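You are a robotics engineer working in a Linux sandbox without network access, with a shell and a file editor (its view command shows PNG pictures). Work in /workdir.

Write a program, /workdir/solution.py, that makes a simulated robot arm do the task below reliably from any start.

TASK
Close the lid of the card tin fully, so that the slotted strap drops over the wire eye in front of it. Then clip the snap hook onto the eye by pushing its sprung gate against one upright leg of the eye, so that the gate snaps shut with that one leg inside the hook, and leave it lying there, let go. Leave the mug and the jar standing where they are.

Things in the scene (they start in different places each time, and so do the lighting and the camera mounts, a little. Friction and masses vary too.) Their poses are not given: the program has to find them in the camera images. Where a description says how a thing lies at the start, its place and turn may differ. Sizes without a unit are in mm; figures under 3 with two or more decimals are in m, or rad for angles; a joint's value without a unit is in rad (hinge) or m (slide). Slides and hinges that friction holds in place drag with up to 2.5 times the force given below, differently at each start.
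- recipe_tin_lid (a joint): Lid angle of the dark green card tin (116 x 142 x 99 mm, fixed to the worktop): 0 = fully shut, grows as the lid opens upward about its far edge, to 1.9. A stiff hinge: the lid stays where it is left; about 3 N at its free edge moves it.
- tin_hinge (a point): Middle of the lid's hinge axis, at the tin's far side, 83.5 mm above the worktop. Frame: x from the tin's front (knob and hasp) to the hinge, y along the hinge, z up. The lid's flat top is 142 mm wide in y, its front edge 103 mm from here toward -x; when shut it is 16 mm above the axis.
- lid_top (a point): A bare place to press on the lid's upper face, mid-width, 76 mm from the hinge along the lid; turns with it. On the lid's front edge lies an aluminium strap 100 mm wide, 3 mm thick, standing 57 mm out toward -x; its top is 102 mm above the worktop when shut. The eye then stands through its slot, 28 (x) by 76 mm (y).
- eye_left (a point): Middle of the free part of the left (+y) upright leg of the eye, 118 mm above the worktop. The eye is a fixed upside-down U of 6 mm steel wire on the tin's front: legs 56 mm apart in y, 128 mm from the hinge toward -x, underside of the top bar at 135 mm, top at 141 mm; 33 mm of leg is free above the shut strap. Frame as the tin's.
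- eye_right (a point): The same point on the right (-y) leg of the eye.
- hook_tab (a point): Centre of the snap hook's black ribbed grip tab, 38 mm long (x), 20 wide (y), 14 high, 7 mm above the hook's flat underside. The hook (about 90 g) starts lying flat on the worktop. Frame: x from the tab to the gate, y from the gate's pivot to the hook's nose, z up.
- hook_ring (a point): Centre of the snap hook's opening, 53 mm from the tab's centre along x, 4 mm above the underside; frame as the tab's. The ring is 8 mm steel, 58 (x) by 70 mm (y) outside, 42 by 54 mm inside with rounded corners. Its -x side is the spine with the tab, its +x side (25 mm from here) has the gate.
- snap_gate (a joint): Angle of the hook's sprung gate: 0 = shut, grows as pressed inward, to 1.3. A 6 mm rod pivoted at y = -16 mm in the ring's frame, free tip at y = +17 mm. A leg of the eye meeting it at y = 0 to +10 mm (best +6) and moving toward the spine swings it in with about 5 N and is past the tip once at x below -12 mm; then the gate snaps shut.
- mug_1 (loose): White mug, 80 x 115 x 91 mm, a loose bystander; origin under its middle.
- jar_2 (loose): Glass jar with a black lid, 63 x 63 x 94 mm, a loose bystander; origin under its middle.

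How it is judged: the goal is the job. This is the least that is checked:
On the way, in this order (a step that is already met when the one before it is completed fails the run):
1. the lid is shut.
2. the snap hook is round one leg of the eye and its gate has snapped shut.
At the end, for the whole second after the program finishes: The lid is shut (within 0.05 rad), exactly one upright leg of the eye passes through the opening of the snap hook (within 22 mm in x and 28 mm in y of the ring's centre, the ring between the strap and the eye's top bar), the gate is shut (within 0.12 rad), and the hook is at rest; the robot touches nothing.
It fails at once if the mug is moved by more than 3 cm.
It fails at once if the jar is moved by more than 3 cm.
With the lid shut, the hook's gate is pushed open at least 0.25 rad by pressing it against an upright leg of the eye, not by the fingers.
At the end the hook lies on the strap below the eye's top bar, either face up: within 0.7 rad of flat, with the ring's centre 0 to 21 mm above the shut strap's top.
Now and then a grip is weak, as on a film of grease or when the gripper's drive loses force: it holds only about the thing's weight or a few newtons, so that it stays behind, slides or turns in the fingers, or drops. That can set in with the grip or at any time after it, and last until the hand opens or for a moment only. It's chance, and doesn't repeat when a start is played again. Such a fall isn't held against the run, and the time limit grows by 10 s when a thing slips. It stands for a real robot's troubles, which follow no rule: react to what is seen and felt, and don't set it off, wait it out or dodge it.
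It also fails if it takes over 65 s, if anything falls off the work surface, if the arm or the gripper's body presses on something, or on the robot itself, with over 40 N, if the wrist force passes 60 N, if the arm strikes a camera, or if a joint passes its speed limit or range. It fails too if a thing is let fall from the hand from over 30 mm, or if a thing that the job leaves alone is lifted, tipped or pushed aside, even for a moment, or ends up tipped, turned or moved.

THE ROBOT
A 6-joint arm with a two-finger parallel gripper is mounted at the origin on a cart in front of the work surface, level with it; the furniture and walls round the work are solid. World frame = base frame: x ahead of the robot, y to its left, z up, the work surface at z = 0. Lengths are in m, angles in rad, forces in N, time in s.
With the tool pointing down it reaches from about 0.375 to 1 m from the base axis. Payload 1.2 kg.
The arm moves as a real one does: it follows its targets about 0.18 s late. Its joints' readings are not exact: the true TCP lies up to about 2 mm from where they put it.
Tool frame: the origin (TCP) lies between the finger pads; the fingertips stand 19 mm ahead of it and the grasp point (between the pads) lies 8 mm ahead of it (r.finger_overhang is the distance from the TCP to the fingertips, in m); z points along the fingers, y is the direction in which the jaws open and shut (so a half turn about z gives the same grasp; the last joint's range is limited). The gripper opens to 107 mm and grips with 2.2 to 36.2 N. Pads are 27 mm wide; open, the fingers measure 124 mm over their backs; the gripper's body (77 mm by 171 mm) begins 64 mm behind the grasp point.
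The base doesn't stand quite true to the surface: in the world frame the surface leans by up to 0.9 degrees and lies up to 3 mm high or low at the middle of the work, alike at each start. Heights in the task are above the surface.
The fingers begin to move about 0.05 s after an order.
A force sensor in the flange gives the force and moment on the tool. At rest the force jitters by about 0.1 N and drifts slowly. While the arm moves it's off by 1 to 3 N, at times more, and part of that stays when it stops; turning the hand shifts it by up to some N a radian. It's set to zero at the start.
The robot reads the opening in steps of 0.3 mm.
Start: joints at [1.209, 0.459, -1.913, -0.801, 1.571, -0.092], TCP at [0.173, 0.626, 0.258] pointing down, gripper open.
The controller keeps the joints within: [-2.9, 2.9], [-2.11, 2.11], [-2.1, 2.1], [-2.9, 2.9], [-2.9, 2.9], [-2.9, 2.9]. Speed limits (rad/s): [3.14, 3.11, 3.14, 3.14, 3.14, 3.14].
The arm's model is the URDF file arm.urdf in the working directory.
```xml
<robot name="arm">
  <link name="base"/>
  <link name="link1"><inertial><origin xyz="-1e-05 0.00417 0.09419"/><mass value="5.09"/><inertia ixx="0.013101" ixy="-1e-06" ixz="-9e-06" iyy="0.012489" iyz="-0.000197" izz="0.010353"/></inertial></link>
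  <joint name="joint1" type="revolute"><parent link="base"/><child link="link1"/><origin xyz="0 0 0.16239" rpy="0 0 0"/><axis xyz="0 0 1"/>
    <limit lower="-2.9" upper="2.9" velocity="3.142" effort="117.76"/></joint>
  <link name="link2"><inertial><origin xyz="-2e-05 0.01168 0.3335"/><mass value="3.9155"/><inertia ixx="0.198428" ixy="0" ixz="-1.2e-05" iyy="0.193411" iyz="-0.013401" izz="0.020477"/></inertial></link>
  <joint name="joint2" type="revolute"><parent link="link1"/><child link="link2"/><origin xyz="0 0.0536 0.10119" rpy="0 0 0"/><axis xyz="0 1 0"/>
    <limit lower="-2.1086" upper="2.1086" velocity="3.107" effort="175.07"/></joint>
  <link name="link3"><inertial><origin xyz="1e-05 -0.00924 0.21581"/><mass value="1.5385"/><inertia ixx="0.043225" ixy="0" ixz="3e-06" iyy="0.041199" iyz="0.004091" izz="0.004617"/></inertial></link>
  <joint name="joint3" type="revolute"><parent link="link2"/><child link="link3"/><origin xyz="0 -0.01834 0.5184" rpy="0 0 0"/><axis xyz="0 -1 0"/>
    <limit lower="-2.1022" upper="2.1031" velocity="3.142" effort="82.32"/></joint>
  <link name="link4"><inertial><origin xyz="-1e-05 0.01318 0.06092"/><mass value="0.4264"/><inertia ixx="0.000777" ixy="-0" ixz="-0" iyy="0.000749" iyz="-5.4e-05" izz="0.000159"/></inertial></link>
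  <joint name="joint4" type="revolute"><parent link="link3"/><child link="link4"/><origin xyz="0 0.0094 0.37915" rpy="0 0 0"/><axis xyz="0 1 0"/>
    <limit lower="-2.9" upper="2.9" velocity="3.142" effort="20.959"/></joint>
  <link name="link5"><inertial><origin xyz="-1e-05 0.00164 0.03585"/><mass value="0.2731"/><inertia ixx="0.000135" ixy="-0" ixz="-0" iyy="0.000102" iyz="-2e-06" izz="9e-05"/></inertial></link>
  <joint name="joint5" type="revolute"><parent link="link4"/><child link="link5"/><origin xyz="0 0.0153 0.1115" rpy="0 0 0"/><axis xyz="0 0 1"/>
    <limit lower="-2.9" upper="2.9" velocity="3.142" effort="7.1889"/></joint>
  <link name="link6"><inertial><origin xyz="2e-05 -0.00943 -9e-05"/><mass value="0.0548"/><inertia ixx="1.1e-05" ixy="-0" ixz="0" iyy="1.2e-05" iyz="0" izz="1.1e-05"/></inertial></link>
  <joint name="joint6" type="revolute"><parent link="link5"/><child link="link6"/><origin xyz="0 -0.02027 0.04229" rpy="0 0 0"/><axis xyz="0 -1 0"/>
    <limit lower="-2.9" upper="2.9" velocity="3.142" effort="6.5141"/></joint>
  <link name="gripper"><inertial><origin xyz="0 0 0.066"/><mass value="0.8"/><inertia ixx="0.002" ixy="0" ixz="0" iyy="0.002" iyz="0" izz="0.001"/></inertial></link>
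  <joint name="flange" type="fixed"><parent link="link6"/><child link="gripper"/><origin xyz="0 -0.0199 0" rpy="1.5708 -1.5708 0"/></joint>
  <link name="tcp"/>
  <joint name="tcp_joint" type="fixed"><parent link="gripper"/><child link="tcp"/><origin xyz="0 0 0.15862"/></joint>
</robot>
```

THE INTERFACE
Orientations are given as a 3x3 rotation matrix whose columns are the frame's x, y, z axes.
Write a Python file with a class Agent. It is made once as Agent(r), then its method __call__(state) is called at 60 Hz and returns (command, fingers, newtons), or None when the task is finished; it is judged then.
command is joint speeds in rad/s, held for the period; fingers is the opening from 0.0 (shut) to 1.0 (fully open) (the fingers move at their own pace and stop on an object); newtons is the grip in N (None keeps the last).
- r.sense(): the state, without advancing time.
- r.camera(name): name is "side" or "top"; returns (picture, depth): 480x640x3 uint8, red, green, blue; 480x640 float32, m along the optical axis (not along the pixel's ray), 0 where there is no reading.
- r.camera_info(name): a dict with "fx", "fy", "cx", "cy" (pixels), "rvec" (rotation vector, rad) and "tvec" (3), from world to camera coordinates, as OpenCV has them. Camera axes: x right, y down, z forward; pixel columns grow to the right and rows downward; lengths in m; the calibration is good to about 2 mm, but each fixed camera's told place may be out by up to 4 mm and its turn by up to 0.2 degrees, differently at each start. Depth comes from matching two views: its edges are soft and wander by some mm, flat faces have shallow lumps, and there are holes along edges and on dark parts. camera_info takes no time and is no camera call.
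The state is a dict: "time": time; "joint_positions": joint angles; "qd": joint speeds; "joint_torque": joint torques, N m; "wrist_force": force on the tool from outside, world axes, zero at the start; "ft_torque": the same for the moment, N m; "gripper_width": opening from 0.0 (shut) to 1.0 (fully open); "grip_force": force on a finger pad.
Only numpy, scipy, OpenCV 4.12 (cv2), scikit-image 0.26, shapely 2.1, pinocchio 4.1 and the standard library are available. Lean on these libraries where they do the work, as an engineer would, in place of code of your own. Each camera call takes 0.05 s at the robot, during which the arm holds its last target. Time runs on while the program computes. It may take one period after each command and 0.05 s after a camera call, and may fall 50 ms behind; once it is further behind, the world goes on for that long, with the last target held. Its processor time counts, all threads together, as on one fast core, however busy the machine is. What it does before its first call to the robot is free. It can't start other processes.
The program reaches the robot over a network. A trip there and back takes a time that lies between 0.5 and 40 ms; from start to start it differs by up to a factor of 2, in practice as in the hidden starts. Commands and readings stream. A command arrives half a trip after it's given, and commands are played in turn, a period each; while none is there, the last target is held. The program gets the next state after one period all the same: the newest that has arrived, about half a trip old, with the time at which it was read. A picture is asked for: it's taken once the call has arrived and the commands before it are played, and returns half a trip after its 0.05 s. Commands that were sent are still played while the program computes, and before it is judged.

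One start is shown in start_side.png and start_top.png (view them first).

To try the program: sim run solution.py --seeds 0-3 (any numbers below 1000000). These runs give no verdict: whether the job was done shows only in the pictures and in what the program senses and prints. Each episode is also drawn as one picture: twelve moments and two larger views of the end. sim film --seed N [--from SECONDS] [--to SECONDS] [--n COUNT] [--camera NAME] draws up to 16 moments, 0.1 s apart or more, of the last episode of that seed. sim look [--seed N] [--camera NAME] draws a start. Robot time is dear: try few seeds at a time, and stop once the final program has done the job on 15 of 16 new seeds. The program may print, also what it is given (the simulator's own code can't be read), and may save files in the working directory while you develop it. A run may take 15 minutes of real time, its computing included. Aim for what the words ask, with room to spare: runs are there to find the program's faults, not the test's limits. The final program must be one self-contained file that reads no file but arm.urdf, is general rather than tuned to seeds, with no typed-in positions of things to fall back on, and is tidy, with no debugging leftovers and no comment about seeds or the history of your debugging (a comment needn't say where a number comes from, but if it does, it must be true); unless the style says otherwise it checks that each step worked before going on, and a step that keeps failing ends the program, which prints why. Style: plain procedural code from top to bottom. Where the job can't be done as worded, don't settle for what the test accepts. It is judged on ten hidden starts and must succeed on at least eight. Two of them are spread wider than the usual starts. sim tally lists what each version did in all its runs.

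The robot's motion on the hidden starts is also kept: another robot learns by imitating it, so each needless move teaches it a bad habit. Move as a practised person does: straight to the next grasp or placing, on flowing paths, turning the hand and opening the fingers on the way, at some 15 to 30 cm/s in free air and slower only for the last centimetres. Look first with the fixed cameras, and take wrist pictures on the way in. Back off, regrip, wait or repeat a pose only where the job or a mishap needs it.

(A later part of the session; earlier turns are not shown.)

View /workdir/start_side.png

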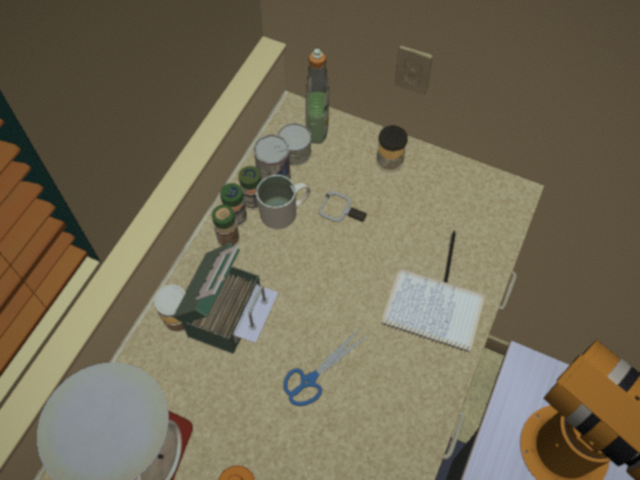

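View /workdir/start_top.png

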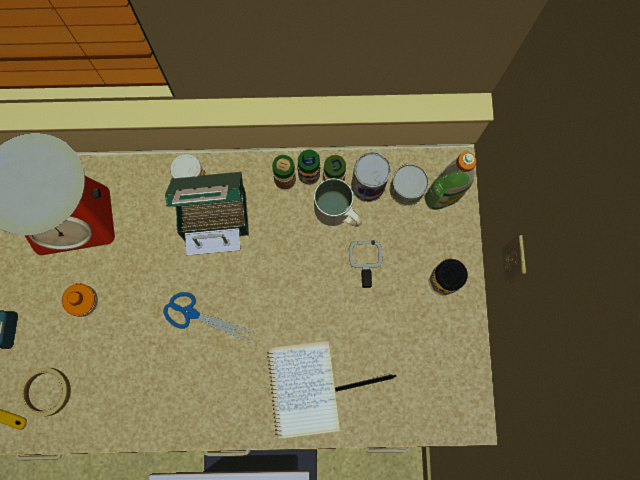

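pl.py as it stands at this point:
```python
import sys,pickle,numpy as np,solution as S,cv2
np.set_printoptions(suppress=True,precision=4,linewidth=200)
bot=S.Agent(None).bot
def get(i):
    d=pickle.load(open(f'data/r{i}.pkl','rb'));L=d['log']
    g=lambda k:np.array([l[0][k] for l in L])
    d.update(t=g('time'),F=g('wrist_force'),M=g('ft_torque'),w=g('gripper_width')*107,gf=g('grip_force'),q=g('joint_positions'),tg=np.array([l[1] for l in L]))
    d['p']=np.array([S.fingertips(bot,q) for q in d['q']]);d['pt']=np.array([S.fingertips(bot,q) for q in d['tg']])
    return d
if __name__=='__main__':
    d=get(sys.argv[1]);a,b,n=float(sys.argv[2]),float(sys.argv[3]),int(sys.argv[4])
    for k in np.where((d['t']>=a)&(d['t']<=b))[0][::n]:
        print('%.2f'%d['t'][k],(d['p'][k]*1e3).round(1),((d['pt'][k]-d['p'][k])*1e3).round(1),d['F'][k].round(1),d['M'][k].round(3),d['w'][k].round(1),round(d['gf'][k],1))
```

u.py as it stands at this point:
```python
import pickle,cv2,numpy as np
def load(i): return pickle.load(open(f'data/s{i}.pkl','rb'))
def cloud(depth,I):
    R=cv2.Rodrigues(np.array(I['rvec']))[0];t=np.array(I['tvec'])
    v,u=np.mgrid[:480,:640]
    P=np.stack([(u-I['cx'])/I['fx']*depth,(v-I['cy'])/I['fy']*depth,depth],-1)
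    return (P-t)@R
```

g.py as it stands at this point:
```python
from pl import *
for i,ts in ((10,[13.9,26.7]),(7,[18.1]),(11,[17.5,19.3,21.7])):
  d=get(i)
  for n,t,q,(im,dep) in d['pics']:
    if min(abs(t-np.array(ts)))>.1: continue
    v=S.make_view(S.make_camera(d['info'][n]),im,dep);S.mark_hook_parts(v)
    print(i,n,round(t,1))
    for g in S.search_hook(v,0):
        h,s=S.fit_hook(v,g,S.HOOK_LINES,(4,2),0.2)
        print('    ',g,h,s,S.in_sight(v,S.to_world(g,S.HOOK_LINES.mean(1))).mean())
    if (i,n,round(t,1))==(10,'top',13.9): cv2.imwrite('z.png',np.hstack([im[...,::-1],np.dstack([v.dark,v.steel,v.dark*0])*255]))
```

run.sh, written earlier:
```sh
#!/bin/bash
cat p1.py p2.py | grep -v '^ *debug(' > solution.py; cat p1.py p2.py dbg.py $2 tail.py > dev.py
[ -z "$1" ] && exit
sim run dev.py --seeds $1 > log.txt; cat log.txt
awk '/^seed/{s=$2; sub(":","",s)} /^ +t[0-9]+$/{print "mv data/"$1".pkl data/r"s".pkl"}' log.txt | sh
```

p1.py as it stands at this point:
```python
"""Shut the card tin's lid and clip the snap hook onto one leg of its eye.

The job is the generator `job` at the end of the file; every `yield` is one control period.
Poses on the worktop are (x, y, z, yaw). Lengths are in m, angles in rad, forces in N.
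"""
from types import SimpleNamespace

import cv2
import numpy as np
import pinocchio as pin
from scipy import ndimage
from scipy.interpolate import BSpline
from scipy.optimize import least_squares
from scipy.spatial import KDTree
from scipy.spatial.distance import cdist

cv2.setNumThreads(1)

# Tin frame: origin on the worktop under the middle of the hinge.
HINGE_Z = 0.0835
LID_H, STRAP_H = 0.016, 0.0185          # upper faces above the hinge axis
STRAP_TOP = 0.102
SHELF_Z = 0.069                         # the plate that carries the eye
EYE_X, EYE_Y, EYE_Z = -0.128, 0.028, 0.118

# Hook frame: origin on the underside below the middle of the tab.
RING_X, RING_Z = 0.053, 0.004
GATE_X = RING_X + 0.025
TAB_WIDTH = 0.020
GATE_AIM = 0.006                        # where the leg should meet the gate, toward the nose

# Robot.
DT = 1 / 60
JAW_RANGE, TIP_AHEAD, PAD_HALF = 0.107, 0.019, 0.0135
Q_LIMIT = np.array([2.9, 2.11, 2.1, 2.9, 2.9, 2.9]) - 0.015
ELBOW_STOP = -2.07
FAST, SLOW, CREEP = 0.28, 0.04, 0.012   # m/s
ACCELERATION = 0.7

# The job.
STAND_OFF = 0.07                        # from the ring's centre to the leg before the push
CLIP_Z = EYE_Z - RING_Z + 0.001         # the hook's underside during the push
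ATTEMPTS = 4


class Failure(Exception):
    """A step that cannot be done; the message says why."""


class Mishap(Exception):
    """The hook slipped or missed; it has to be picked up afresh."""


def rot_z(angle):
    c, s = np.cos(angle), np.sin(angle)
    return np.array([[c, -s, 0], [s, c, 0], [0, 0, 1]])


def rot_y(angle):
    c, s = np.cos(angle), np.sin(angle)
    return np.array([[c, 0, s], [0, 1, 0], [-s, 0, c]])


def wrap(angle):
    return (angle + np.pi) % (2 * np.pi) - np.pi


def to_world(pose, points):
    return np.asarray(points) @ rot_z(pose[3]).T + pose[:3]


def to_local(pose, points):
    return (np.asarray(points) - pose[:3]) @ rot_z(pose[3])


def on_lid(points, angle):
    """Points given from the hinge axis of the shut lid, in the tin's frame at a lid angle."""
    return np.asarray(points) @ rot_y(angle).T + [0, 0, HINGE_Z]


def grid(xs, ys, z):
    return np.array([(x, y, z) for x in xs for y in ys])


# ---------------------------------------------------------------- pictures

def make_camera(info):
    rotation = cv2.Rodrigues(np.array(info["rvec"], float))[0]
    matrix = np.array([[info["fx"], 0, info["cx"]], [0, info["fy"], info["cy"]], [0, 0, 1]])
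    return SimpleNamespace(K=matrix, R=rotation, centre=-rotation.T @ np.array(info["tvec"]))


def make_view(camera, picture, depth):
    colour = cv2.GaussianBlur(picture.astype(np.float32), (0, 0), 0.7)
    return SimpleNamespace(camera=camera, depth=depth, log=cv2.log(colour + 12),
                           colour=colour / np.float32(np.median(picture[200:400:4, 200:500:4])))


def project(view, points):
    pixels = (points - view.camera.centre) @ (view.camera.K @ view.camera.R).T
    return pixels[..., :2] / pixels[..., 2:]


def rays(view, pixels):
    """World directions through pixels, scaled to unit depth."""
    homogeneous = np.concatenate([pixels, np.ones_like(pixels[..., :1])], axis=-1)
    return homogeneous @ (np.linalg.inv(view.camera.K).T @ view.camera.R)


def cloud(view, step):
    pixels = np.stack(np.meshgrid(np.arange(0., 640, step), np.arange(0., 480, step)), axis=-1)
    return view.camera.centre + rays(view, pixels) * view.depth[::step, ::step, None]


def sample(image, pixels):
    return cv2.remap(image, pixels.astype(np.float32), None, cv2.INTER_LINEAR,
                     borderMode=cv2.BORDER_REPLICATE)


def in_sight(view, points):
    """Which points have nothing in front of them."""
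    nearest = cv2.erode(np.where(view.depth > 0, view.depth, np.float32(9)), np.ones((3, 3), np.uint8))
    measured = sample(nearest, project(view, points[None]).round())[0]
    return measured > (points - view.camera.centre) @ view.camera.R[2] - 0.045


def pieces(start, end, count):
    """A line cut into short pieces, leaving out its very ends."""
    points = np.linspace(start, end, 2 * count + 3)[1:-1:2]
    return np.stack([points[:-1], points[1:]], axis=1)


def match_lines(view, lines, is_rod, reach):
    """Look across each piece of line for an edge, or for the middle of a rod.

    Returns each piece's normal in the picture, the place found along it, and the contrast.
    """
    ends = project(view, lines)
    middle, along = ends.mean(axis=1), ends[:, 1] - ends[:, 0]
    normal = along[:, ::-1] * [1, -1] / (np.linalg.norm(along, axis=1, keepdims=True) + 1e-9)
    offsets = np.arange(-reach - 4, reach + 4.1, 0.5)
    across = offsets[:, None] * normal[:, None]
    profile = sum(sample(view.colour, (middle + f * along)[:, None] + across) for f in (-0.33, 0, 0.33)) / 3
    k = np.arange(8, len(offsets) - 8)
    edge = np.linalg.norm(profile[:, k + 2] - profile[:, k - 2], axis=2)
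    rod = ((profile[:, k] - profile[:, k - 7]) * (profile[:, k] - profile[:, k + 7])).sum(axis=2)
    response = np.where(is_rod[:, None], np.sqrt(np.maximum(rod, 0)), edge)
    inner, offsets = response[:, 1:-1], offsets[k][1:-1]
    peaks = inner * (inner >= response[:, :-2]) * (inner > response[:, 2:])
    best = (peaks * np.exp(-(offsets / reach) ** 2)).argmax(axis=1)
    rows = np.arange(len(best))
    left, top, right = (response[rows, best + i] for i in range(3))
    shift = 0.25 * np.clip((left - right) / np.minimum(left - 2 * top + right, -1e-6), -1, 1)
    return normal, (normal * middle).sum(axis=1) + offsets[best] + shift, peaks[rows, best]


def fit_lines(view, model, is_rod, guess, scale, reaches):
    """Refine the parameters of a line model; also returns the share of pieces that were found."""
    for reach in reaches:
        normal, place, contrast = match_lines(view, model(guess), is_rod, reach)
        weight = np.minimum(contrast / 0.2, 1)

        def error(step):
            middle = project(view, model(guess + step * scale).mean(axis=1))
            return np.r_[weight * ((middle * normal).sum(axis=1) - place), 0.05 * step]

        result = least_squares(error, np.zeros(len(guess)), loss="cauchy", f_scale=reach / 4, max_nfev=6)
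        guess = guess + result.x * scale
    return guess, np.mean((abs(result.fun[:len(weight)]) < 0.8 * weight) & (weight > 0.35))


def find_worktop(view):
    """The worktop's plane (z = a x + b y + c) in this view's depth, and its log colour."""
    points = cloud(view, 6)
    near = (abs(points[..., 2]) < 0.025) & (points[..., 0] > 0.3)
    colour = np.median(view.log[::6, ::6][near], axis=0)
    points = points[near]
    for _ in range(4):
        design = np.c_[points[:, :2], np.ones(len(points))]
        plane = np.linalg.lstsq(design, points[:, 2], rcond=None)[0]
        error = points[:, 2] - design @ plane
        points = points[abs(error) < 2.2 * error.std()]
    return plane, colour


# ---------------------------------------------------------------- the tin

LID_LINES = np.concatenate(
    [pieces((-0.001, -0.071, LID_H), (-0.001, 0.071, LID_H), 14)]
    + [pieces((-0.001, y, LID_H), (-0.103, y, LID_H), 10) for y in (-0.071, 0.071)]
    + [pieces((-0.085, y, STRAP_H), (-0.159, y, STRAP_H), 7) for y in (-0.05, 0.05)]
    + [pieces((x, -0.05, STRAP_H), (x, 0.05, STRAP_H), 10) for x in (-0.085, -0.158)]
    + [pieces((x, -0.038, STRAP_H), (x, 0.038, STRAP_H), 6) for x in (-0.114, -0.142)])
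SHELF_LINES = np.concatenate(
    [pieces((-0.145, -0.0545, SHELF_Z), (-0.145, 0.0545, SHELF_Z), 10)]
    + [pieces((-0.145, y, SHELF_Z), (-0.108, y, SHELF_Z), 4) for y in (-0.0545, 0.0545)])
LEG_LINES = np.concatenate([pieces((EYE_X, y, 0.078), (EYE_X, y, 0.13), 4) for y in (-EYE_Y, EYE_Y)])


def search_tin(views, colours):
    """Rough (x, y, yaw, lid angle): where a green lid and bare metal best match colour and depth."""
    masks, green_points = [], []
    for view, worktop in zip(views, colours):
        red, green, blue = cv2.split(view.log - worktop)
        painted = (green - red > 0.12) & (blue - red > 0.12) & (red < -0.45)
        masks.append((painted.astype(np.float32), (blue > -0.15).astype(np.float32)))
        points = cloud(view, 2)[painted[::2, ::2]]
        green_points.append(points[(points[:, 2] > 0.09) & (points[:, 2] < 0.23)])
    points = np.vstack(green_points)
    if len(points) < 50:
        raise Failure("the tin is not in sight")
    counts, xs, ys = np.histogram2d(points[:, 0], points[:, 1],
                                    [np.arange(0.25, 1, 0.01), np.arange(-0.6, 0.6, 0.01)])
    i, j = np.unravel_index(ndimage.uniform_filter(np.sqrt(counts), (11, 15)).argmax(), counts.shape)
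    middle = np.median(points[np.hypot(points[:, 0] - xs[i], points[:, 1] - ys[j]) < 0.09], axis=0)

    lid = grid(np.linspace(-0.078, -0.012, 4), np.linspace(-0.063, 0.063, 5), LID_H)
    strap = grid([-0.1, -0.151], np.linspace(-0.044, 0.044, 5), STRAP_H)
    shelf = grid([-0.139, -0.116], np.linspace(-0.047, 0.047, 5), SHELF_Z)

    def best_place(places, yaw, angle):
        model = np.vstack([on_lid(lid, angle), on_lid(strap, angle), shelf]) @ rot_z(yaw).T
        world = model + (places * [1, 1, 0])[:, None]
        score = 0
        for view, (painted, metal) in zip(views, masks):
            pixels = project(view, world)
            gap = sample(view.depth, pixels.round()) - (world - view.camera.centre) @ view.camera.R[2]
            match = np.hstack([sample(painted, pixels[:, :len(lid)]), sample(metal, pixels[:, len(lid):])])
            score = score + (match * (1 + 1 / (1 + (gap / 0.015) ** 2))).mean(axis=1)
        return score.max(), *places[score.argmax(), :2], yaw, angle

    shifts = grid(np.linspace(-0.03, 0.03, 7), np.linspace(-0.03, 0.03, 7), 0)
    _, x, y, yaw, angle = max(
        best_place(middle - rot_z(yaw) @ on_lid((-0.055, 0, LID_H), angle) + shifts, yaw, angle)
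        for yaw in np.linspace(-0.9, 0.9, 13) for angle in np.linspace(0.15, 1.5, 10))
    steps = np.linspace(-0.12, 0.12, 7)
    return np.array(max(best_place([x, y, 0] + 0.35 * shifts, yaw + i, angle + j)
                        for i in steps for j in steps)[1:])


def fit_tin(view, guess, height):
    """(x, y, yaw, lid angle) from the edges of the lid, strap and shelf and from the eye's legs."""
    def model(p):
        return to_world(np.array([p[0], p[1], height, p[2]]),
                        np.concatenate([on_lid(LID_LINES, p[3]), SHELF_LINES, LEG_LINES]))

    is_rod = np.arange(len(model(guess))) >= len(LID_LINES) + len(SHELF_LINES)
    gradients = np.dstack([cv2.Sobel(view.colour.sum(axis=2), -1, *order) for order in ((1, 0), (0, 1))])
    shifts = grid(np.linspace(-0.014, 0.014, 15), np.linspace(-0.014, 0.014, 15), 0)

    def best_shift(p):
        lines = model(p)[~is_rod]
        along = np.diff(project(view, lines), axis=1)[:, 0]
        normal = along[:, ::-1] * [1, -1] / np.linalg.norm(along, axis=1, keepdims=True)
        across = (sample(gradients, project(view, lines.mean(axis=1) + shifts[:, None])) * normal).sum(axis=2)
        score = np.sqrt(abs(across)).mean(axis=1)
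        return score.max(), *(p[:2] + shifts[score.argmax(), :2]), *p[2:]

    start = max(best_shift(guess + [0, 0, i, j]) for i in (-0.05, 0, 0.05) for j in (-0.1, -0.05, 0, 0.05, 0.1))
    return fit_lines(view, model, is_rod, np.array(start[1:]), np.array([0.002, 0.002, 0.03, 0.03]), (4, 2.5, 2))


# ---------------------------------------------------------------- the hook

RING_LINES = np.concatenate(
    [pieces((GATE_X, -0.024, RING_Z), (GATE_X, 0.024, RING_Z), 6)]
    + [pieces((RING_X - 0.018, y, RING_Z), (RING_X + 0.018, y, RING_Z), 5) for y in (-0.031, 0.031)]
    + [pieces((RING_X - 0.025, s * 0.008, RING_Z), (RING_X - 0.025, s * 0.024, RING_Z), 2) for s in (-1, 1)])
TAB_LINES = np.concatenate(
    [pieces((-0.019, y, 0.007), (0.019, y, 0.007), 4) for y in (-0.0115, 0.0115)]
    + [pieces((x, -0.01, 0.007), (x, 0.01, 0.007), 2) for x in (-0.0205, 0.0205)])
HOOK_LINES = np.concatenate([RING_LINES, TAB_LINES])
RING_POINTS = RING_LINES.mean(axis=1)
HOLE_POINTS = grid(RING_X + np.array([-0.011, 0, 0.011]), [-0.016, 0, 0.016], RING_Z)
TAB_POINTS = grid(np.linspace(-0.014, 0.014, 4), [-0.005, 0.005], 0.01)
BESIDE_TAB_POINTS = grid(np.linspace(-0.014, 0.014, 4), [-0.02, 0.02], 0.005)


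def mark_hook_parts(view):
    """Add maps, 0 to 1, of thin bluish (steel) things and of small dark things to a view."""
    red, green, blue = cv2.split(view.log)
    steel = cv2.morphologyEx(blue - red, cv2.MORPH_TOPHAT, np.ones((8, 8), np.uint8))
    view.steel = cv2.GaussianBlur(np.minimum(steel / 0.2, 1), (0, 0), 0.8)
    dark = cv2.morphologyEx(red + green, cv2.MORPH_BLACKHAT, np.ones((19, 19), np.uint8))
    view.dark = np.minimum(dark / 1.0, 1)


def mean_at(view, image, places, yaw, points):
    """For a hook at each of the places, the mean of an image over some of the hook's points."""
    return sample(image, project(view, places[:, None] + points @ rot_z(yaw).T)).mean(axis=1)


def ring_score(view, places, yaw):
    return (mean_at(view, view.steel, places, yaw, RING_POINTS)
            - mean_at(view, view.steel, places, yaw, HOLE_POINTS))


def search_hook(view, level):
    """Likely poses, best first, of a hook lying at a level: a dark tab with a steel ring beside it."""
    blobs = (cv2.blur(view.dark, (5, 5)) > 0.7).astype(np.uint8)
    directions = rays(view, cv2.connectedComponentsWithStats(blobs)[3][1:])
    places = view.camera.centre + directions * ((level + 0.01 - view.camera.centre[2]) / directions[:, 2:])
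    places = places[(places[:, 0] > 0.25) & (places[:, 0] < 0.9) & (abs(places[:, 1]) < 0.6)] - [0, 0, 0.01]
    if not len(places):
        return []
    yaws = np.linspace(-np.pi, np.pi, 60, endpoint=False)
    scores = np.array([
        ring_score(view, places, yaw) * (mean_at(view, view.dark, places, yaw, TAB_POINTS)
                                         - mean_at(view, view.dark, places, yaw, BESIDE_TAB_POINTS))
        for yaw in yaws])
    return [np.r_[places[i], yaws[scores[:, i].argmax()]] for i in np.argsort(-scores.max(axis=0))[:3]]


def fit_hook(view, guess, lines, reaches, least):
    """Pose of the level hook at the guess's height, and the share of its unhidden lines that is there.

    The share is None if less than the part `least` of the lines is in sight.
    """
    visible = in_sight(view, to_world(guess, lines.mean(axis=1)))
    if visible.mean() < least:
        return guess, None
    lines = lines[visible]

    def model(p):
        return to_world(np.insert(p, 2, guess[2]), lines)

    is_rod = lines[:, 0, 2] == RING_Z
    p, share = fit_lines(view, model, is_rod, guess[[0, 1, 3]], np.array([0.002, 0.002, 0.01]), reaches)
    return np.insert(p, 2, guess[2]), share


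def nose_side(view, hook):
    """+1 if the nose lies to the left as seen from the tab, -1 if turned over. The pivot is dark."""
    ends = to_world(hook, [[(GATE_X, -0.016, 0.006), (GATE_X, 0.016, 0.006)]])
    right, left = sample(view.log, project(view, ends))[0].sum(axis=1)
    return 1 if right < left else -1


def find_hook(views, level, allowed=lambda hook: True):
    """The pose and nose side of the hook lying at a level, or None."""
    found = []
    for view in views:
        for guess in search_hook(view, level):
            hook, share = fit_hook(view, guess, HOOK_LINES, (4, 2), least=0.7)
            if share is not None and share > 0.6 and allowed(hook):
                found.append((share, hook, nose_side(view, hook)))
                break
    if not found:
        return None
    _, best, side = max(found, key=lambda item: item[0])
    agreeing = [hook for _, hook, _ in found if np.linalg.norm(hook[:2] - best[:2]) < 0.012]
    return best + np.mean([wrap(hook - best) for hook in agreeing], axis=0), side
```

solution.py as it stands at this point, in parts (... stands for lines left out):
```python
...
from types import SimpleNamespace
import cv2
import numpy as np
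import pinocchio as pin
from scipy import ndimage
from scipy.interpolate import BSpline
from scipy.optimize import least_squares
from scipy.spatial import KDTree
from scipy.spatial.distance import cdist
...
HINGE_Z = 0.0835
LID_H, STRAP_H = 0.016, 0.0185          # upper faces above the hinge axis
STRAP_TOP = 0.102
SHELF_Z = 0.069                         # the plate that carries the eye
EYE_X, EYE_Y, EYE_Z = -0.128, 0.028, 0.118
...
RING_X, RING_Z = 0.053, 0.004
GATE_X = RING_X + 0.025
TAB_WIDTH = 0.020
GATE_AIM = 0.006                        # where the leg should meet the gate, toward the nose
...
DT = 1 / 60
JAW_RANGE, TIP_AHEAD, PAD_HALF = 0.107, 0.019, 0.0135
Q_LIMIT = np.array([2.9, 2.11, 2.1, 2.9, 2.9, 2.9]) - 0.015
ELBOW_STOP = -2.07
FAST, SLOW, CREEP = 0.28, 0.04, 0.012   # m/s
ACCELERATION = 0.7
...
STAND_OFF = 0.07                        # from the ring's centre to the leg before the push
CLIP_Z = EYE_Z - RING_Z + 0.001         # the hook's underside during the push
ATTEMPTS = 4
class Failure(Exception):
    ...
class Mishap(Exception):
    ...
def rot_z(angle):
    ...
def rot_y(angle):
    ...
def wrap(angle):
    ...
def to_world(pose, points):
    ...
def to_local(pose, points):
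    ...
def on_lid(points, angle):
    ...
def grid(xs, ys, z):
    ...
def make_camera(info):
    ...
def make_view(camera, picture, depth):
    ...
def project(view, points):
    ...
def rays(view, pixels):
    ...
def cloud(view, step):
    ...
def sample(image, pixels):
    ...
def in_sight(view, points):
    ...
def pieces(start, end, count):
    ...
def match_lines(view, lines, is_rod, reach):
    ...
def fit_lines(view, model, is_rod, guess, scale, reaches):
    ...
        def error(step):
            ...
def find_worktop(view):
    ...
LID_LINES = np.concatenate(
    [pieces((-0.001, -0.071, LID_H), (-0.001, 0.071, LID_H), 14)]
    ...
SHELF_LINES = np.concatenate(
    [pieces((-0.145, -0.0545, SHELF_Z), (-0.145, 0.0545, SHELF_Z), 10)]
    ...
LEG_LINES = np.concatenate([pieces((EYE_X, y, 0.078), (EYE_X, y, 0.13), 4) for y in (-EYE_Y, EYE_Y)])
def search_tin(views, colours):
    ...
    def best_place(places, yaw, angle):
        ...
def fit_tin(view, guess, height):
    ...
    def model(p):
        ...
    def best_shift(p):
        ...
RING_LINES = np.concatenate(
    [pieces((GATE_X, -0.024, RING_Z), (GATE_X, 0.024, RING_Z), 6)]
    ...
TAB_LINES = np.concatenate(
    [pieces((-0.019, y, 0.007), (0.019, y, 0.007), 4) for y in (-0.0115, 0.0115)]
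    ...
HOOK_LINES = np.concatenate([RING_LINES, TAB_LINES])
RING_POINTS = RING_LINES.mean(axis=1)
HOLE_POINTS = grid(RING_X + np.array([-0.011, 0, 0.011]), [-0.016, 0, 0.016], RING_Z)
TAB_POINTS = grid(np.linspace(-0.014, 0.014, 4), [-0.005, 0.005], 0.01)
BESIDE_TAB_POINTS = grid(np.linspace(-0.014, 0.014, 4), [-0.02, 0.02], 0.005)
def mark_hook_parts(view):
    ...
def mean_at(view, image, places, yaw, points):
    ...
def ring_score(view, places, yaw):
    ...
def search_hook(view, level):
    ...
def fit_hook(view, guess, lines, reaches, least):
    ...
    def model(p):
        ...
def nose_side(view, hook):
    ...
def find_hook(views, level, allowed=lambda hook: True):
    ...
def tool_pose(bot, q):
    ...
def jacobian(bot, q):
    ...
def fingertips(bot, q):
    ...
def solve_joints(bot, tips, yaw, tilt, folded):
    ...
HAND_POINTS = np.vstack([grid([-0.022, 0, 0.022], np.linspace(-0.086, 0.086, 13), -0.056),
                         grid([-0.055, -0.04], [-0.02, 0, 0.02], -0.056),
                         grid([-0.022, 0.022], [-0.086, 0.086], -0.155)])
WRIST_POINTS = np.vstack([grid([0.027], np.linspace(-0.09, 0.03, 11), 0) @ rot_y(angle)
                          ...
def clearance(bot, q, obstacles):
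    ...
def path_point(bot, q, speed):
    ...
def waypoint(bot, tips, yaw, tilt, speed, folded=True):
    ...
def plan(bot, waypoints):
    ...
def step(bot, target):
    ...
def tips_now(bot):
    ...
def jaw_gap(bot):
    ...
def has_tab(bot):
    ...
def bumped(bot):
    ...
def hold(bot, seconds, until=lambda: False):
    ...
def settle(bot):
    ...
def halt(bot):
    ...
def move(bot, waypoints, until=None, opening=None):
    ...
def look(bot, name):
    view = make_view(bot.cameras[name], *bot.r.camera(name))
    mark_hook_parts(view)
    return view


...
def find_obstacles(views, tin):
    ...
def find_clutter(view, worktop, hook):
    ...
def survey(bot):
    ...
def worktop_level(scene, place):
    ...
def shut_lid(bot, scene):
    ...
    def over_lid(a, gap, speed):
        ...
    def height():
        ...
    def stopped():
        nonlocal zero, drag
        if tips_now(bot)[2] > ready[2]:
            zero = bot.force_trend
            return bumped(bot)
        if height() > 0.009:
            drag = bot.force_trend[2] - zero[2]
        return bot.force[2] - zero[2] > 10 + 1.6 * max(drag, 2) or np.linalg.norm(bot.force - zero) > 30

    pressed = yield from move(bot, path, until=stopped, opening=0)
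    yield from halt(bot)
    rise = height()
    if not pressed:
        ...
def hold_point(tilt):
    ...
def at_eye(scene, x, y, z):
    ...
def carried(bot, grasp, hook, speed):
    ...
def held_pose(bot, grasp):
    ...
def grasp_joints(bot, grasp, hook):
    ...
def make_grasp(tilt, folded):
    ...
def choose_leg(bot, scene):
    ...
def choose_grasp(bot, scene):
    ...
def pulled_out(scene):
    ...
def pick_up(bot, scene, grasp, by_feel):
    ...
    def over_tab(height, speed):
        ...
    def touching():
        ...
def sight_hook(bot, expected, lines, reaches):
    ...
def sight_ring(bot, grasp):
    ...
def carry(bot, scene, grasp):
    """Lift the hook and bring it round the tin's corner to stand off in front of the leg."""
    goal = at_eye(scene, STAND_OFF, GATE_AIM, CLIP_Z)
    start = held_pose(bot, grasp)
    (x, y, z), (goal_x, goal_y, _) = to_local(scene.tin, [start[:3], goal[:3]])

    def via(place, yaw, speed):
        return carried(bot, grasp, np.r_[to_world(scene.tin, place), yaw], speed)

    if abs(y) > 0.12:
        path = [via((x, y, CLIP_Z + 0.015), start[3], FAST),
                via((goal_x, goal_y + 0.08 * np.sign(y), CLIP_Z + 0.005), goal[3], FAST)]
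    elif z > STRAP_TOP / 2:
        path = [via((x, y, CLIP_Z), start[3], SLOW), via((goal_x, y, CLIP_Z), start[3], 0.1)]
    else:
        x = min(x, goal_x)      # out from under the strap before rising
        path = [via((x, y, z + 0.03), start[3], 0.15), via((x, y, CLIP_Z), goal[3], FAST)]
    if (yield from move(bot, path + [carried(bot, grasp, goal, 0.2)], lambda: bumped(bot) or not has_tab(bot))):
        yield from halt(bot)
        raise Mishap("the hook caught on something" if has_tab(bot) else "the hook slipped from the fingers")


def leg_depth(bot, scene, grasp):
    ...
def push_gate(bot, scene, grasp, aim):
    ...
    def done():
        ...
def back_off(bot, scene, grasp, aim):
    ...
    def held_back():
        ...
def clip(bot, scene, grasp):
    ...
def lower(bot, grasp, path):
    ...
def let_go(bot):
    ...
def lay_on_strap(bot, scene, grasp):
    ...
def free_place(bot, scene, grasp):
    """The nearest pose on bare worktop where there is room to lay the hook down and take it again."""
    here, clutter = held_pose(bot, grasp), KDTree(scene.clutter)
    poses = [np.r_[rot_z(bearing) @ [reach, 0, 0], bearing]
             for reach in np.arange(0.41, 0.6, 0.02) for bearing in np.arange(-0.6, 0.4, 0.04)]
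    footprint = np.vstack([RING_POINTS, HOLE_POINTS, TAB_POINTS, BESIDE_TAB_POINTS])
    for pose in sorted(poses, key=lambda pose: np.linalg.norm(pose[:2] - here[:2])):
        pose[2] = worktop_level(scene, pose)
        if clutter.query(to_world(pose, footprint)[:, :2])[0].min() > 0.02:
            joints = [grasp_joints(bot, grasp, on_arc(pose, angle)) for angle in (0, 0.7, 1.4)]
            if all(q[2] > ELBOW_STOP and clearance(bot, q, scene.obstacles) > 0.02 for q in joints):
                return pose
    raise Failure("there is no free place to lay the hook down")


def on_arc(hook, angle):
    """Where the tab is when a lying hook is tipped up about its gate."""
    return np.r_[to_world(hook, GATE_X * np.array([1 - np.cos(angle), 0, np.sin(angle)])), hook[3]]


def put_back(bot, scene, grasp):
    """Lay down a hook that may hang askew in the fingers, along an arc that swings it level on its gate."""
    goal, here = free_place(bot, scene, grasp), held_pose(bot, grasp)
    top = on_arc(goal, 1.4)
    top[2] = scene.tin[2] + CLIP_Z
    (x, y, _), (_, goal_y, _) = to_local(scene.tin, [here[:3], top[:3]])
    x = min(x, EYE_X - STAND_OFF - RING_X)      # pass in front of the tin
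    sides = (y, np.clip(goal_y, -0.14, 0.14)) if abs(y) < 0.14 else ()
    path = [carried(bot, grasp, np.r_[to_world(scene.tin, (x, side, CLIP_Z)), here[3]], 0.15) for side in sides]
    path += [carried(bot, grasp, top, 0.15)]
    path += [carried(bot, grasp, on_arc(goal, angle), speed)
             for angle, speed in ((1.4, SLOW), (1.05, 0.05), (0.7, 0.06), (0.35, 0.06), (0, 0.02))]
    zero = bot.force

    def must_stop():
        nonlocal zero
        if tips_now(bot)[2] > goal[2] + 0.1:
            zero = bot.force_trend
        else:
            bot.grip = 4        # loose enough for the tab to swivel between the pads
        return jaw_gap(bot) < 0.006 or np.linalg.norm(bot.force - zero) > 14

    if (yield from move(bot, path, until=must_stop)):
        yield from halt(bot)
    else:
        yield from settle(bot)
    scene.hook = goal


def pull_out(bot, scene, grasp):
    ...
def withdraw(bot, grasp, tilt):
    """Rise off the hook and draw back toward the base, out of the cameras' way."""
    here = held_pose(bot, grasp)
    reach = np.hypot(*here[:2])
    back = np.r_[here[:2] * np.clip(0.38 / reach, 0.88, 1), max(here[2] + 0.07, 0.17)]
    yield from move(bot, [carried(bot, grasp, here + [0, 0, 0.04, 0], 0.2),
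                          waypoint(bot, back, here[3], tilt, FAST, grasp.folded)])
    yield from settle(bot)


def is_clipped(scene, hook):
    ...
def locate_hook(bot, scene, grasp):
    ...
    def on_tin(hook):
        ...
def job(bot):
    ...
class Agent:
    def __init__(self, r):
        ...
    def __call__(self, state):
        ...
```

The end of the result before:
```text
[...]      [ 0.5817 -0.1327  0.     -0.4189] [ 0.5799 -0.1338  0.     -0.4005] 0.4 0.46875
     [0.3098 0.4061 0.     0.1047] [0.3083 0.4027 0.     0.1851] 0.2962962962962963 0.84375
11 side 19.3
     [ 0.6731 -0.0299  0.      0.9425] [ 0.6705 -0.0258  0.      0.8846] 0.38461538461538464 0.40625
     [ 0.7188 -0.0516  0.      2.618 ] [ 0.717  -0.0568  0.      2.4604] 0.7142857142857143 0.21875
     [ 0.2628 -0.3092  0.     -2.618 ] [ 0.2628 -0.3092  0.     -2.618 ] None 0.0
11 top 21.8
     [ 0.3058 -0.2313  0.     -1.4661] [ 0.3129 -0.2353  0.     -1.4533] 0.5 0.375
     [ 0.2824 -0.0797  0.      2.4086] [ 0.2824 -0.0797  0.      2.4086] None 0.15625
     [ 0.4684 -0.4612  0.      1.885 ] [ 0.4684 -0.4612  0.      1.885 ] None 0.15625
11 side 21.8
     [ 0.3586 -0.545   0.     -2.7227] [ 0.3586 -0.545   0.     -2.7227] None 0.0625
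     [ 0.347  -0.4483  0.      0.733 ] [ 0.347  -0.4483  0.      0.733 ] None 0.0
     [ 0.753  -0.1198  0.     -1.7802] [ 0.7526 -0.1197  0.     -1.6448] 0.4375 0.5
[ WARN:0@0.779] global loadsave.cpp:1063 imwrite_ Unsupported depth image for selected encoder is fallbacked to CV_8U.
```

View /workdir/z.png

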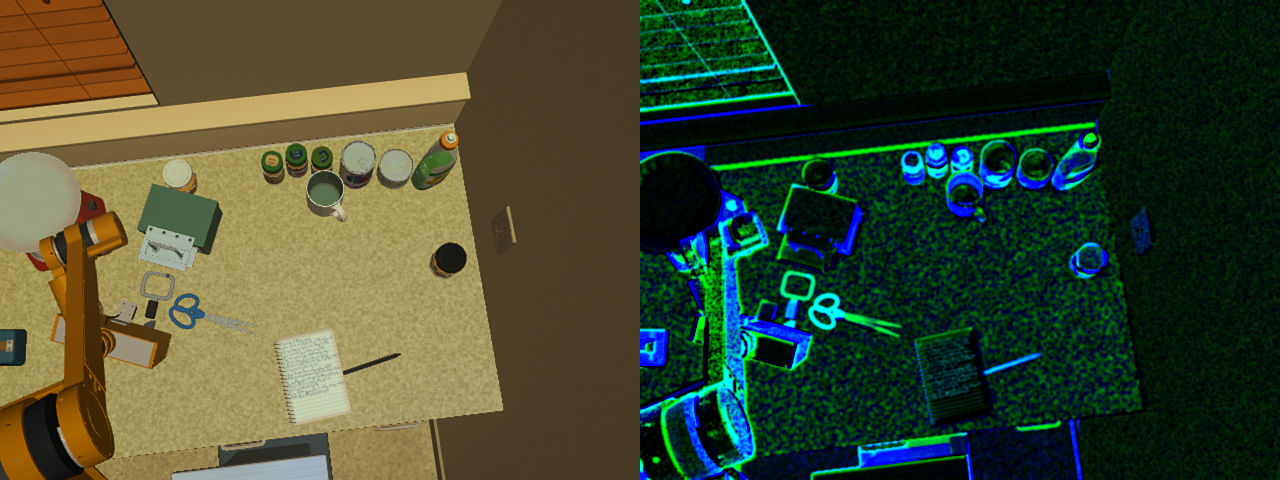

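```bash
cd /workdir; python3 - <<'E'
s=open('p1.py').read()
def rep(a,b):
    global s
    assert a in s,a
    s=s.replace(a,b)
a=s.index('def mark_hook_parts');b=s.index('def fit_hook')
s=s[:a]+'''def search_hook(view, level):
    """Likely poses, best first, of a hook lying at a level: a dark tab with a steel ring beside it."""
    red, green, blue = cv2.split(view.log)
    steel = cv2.morphologyEx(blue - red, cv2.MORPH_TOPHAT, np.ones((8, 8), np.uint8))
    steel = cv2.GaussianBlur(np.minimum(steel / 0.2, 1), (0, 0), 0.8)
    dark = np.minimum(cv2.morphologyEx(red + green, cv2.MORPH_BLACKHAT, np.ones((19, 19), np.uint8)), 1)

    pixels = 2.0 * np.argwhere(cv2.erode(dark, np.ones((5, 5), np.uint8))[::2, ::2] > 0.55)[:, ::-1]
    directions = rays(view, pixels)
    depths = (level + 0.01 - view.camera.centre[2]) / directions[:, 2]
    measured = cv2.medianBlur(view.depth, 5)[tuple(pixels.astype(int).T[::-1])]
    places = view.camera.centre + directions * depths[:, None] - [0, 0, 0.01]
    places = places[((abs(measured - depths) < 0.03) | (measured == 0))
                    & (abs(places[:, 0] - 0.52) < 0.28) & (abs(places[:, 1]) < 0.5)]
    if not len(places):
        return []

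    def mean_of(image, points, yaw):
        return sample(image, project(view, places[:, None] + points @ rot_z(yaw).T)).mean(axis=1)

    yaws = np.linspace(-np.pi, np.pi, 48, endpoint=False)
    scores = np.array([(0.2 + mean_of(steel, RING_POINTS, yaw) - mean_of(steel, HOLE_POINTS, yaw))
                       * np.maximum(mean_of(dark, TAB_POINTS, yaw) - mean_of(dark, BESIDE_TAB_POINTS, yaw), 0)
                       for yaw in yaws])
    poses = []
    for _ in range(4):
        j, i = np.unravel_index(scores.argmax(), scores.shape)
        poses.append(np.r_[places[i], yaws[j]])
        scores[np.ix_(abs(wrap(yaws - yaws[j])) < 1, np.linalg.norm(places - places[i], axis=1) < 0.015)] = -1
    return poses


'''+s[b:]
a=s.index('def find_hook')
s=s[:a]+'''def find_hook(views, level, allowed=lambda hook: True):
    """The pose and nose side of the hook lying at a level, or None."""
    found = []
    for view in views:
        for guess in filter(allowed, search_hook(view, level)):
            hook, share = fit_hook(view, guess, HOOK_LINES, (4, 2), least=0.5)
            if share is not None and share > 0.62:
                evidence = share * in_sight(view, to_world(hook, HOOK_LINES.mean(axis=1))).mean()
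                found.append((evidence, hook, nose_side(view, hook)))
                if evidence > 0.7:
                    break
    if not found:
        return None
    _, best, side = max(found, key=lambda item: item[0])
    differences = np.array([wrap(hook - best) for _, hook, _ in found])
    agreeing = (abs(differences) < [0.01, 0.01, 0.01, 0.15]).all(axis=1)
    return best + differences[agreeing].mean(axis=0), side
'''
open('p1.py','w').write(s)

s=open('p2.py').read()
rep('''    view = make_view(bot.cameras[name], *bot.r.camera(name))
    mark_hook_parts(view)
    return view
''','''    return make_view(bot.cameras[name], *bot.r.camera(name))
''')
a=s.index('    if abs(y) > 0.12:\n');b=s.index('    if (yield from move(bot, path + [carried')
s=s[:a]+'''    ring = to_local(scene.tin, to_world(start, RING_POINTS))
    if z > STRAP_TOP / 2:                                               # on the tin: back out first
        path = [via((x, y, CLIP_Z), start[3], SLOW), via((goal_x, y, CLIP_Z), start[3], 0.1)]
    elif ((ring[:, 0] > -0.168) & (abs(ring[:, 1]) < 0.062)).any():     # under the strap: likewise
        out = x - max(ring[:, 0].max() + 0.175, 0)
        path = [via((x, y, z + 0.025), start[3], 0.1), via((out, y, z + 0.025), start[3], 0.1),
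                via((out, y, CLIP_Z), start[3], 0.2)]
    else:
        path = [via((x, y, CLIP_Z + 0.015), start[3], FAST)]
        if abs(y - goal_y) > 0.1:
            path += [via((goal_x, goal_y + 0.08 * np.sign(y), CLIP_Z + 0.005), goal[3], FAST)]
'''+s[b:]
rep('''    here, clutter = held_pose(bot, grasp), KDTree(scene.clutter)
''','''    here, clutter, standing = held_pose(bot, grasp), KDTree(scene.clutter), KDTree(scene.obstacles[:, :2])
''')
rep('''        if clutter.query(to_world(pose, footprint)[:, :2])[0].min() > 0.02:
            joints = [grasp_joints(bot, grasp, on_arc(pose, angle)) for angle in (0, 0.7, 1.4)]
''','''        points = to_world(pose, footprint)[:, :2]
        if clutter.query(points)[0].min() > 0.015 and standing.query(points)[0].min() > 0.04:
            joints = [on_arc(bot, grasp, pose, angle) for angle in (0, 0.7, 1.4)]
''')
a=s.index('def on_arc');b=s.index('    zero = bot.force\n\n    def must_stop')
s=s[:a]+'''def on_arc(bot, grasp, hook, angle, above=0):
    """Joints for holding the tab of a hook that is tipped up about its gate from a lying pose.

    The hand tilts further forward with the angle, so that a hook that hangs straight down points ahead.
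    """
    tips = to_world(hook, grasp.point + GATE_X * np.array([1 - np.cos(angle), 0, np.sin(angle)]))
    return solve_joints(bot, tips + [0, 0, above], hook[3], grasp.tilt + 0.36 * angle, grasp.folded)


def put_back(bot, scene, grasp):
    """Lay down a hook that may hang askew in the fingers, along an arc that swings it level on its gate."""
    goal, here = free_place(bot, scene, grasp), held_pose(bot, grasp)
    (x, y, _), (_, goal_y, _) = to_local(scene.tin, [here[:3], goal[:3]])
    x = min(x, EYE_X - STAND_OFF - RING_X)      # pass in front of the tin
    sides = (y, np.clip(goal_y, -0.14, 0.14)) if abs(y) < 0.14 else ()
    path = [carried(bot, grasp, np.r_[to_world(scene.tin, (x, side, CLIP_Z)), here[3]], 0.15) for side in sides]
    path += [path_point(bot, on_arc(bot, grasp, goal, 1.4, above=0.04), 0.15)]
    path += [path_point(bot, on_arc(bot, grasp, goal, angle), speed)
             for angle, speed in ((1.4, 0.05), (1.05, 0.06), (0.7, 0.07), (0.35, 0.07), (0, 0.02))]
'''+s[b:]
rep('''    zero = bot.force

    def must_stop():
        nonlocal zero
        if tips_now(bot)[2] > goal[2] + 0.1:
            zero = bot.force_trend
        else:
            bot.grip = 4        # loose enough for the tab to swivel between the pads
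        return jaw_gap(bot) < 0.006 or np.linalg.norm(bot.force - zero) > 14
''','''
    def must_stop():
        if tips_now(bot)[2] < goal[2] + 0.1:
            bot.grip = 4        # loose enough for the tab to swivel between the pads
        return jaw_gap(bot) < 0.006 or np.linalg.norm(bot.force - bot.force_trend) > 9
''')
rep('''    here = held_pose(bot, grasp)
    reach = np.hypot(*here[:2])
    back = np.r_[here[:2] * np.clip(0.38 / reach, 0.88, 1), max(here[2] + 0.07, 0.17)]
    yield from move(bot, [carried(bot, grasp, here + [0, 0, 0.04, 0], 0.2),
                          waypoint(bot, back, here[3], tilt, FAST, grasp.folded)])
''','''    here = path_point(bot, bot.target, 0.2)
    back = np.r_[here[:2] * np.clip(0.38 / np.hypot(*here[:2]), 0.88, 1), max(here[2] + 0.07, 0.17)]
    yield from move(bot, [here + [0, 0, 0.04, 0, 0, 0, 0],
                          waypoint(bot, back, held_pose(bot, grasp)[3], tilt, FAST, grasp.folded)])
''')
open('p2.py','w').write(s)
E
./run.sh; cat > g.py <<'E'
from pl import *
import time
from u import load
for i,ts in ((10,[13.9,26.7,36.7]),(7,[18.1,19.6,28.9]),(11,[17.5,19.3,21.7]),(1,[16.7]),(2,[17.4]),(5,[17.]),(3,[17.]),(9,[22.4]),(8,[21.95]),(6,[23.5]),(4,[31.4])):
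  d=get(i)
  for n,t,q,(im,dep) in d['pics']:
    if min(abs(t-np.array(ts)))>.1: continue
    v=S.make_view(S.make_camera(d['info'][n]),im,dep);t0=time.time()
    print(i,n,round(t,1),S.find_hook([v],0),S.find_hook([v],0.102),round(time.time()-t0,2))
for i in range(12):
    e=load(i);t0=time.time();print(i,[S.find_hook([S.make_view(S.make_camera(e[c+'_info']),*e[c][0])],.002) for c in('top','side')],round(time.time()-t0,2))
E
python3 g.py
```

```text
10 top 13.9 (array([ 0.489 ,  0.1746,  0.    , -0.3108]), 1) None 0.13
10 side 13.9 None None 0.13
10 top 26.7 None None 0.13
10 side 26.7 (array([0.489 , 0.0036, 0.    , 0.0245]), 1) None 0.13
10 side 36.7 None None 0.15
7 top 18.1 None None 0.17
7 side 18.1 (array([ 0.4288, -0.0084,  0.    ,  0.0855]), 1) (array([0.4106, 0.0254, 0.102 , 0.0815]), 1) 0.19
7 top 19.6 (array([ 0.4288, -0.0096,  0.    ,  0.0395]), 1) None 0.18
7 side 19.6 None None 0.12
7 side 28.9 None None 0.17
11 top 17.5 None None 0.14
11 side 17.5 None None 0.18
11 top 19.3 None None 0.17
11 side 19.3 None None 0.14
11 top 21.8 None None 0.17
11 side 21.8 None None 0.17
1 side 16.7 None None 0.18
2 side 17.4 None None 0.13
5 side 17.0 None None 0.12
3 side 17.0 None None 0.18
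9 side 22.4 None None 0.14
8 side 21.9 None None 0.2
6 side 23.5 None (array([ 0.5833,  0.0051,  0.102 , -2.8436]), 1) 0.19
4 side 31.4 None None 0.14
0 [(array([ 0.549 , -0.1701,  0.002 ,  0.2798]), 1), (array([ 0.542 , -0.1629,  0.002 ,  0.2789]), 1)] 0.15
1 [(array([ 0.5158, -0.2774,  0.002 ,  0.0885]), 1), (array([ 0.5181, -0.2844,  0.002 ,  0.1098]), 1)] 0.17
2 [(array([ 0.4217, -0.3139,  0.002 ,  0.53  ]), 1), (array([ 0.4252, -0.3061,  0.002 ,  0.5365]), 1)] 0.12
3 [(array([ 0.486 , -0.2933,  0.002 ,  0.4484]), 1), (array([ 0.4868, -0.2921,  0.002 ,  0.4754]), 1)] 0.18
4 [(array([ 0.411 , -0.2771,  0.002 ,  0.4886]), 1), (array([ 0.4162, -0.2823,  0.002 ,  0.527 ]), 1)] 0.15
5 [(array([ 0.4692, -0.2015,  0.002 ,  0.4664]), 1), (array([ 0.4696, -0.1993,  0.002 ,  0.5094]), 1)] 0.17
6 [(array([ 0.4622, -0.2033,  0.002 , -0.6989]), 1), (array([ 0.4631, -0.2002,  0.002 , -0.6999]), 1)] 0.13
7 [(array([ 0.5203, -0.1915,  0.002 ,  0.1322]), 1), (array([ 0.5197, -0.1869,  0.002 ,  0.1559]), 1)] 0.15
8 [(array([ 0.5327, -0.2096,  0.002 , -0.5002]), 1), (array([ 0.5329, -0.2095,  0.002 , -0.5189]), 1)] 0.13
9 [(array([ 0.4313, -0.1945,  0.002 , -0.2874]), 1), (array([ 0.4266, -0.1899,  0.002 , -0.2818]), 1)] 0.14
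10 [(array([ 0.57  , -0.1006,  0.002 , -0.0842]), 1), (array([ 0.5686, -0.0946,  0.002 , -0.0585]), 1)] 0.14
11 [(array([ 0.4262, -0.3216,  0.002 , -0.4811]), 1), (array([ 0.4376, -0.3214,  0.002 , -0.4734]), 1)] 0.14
```

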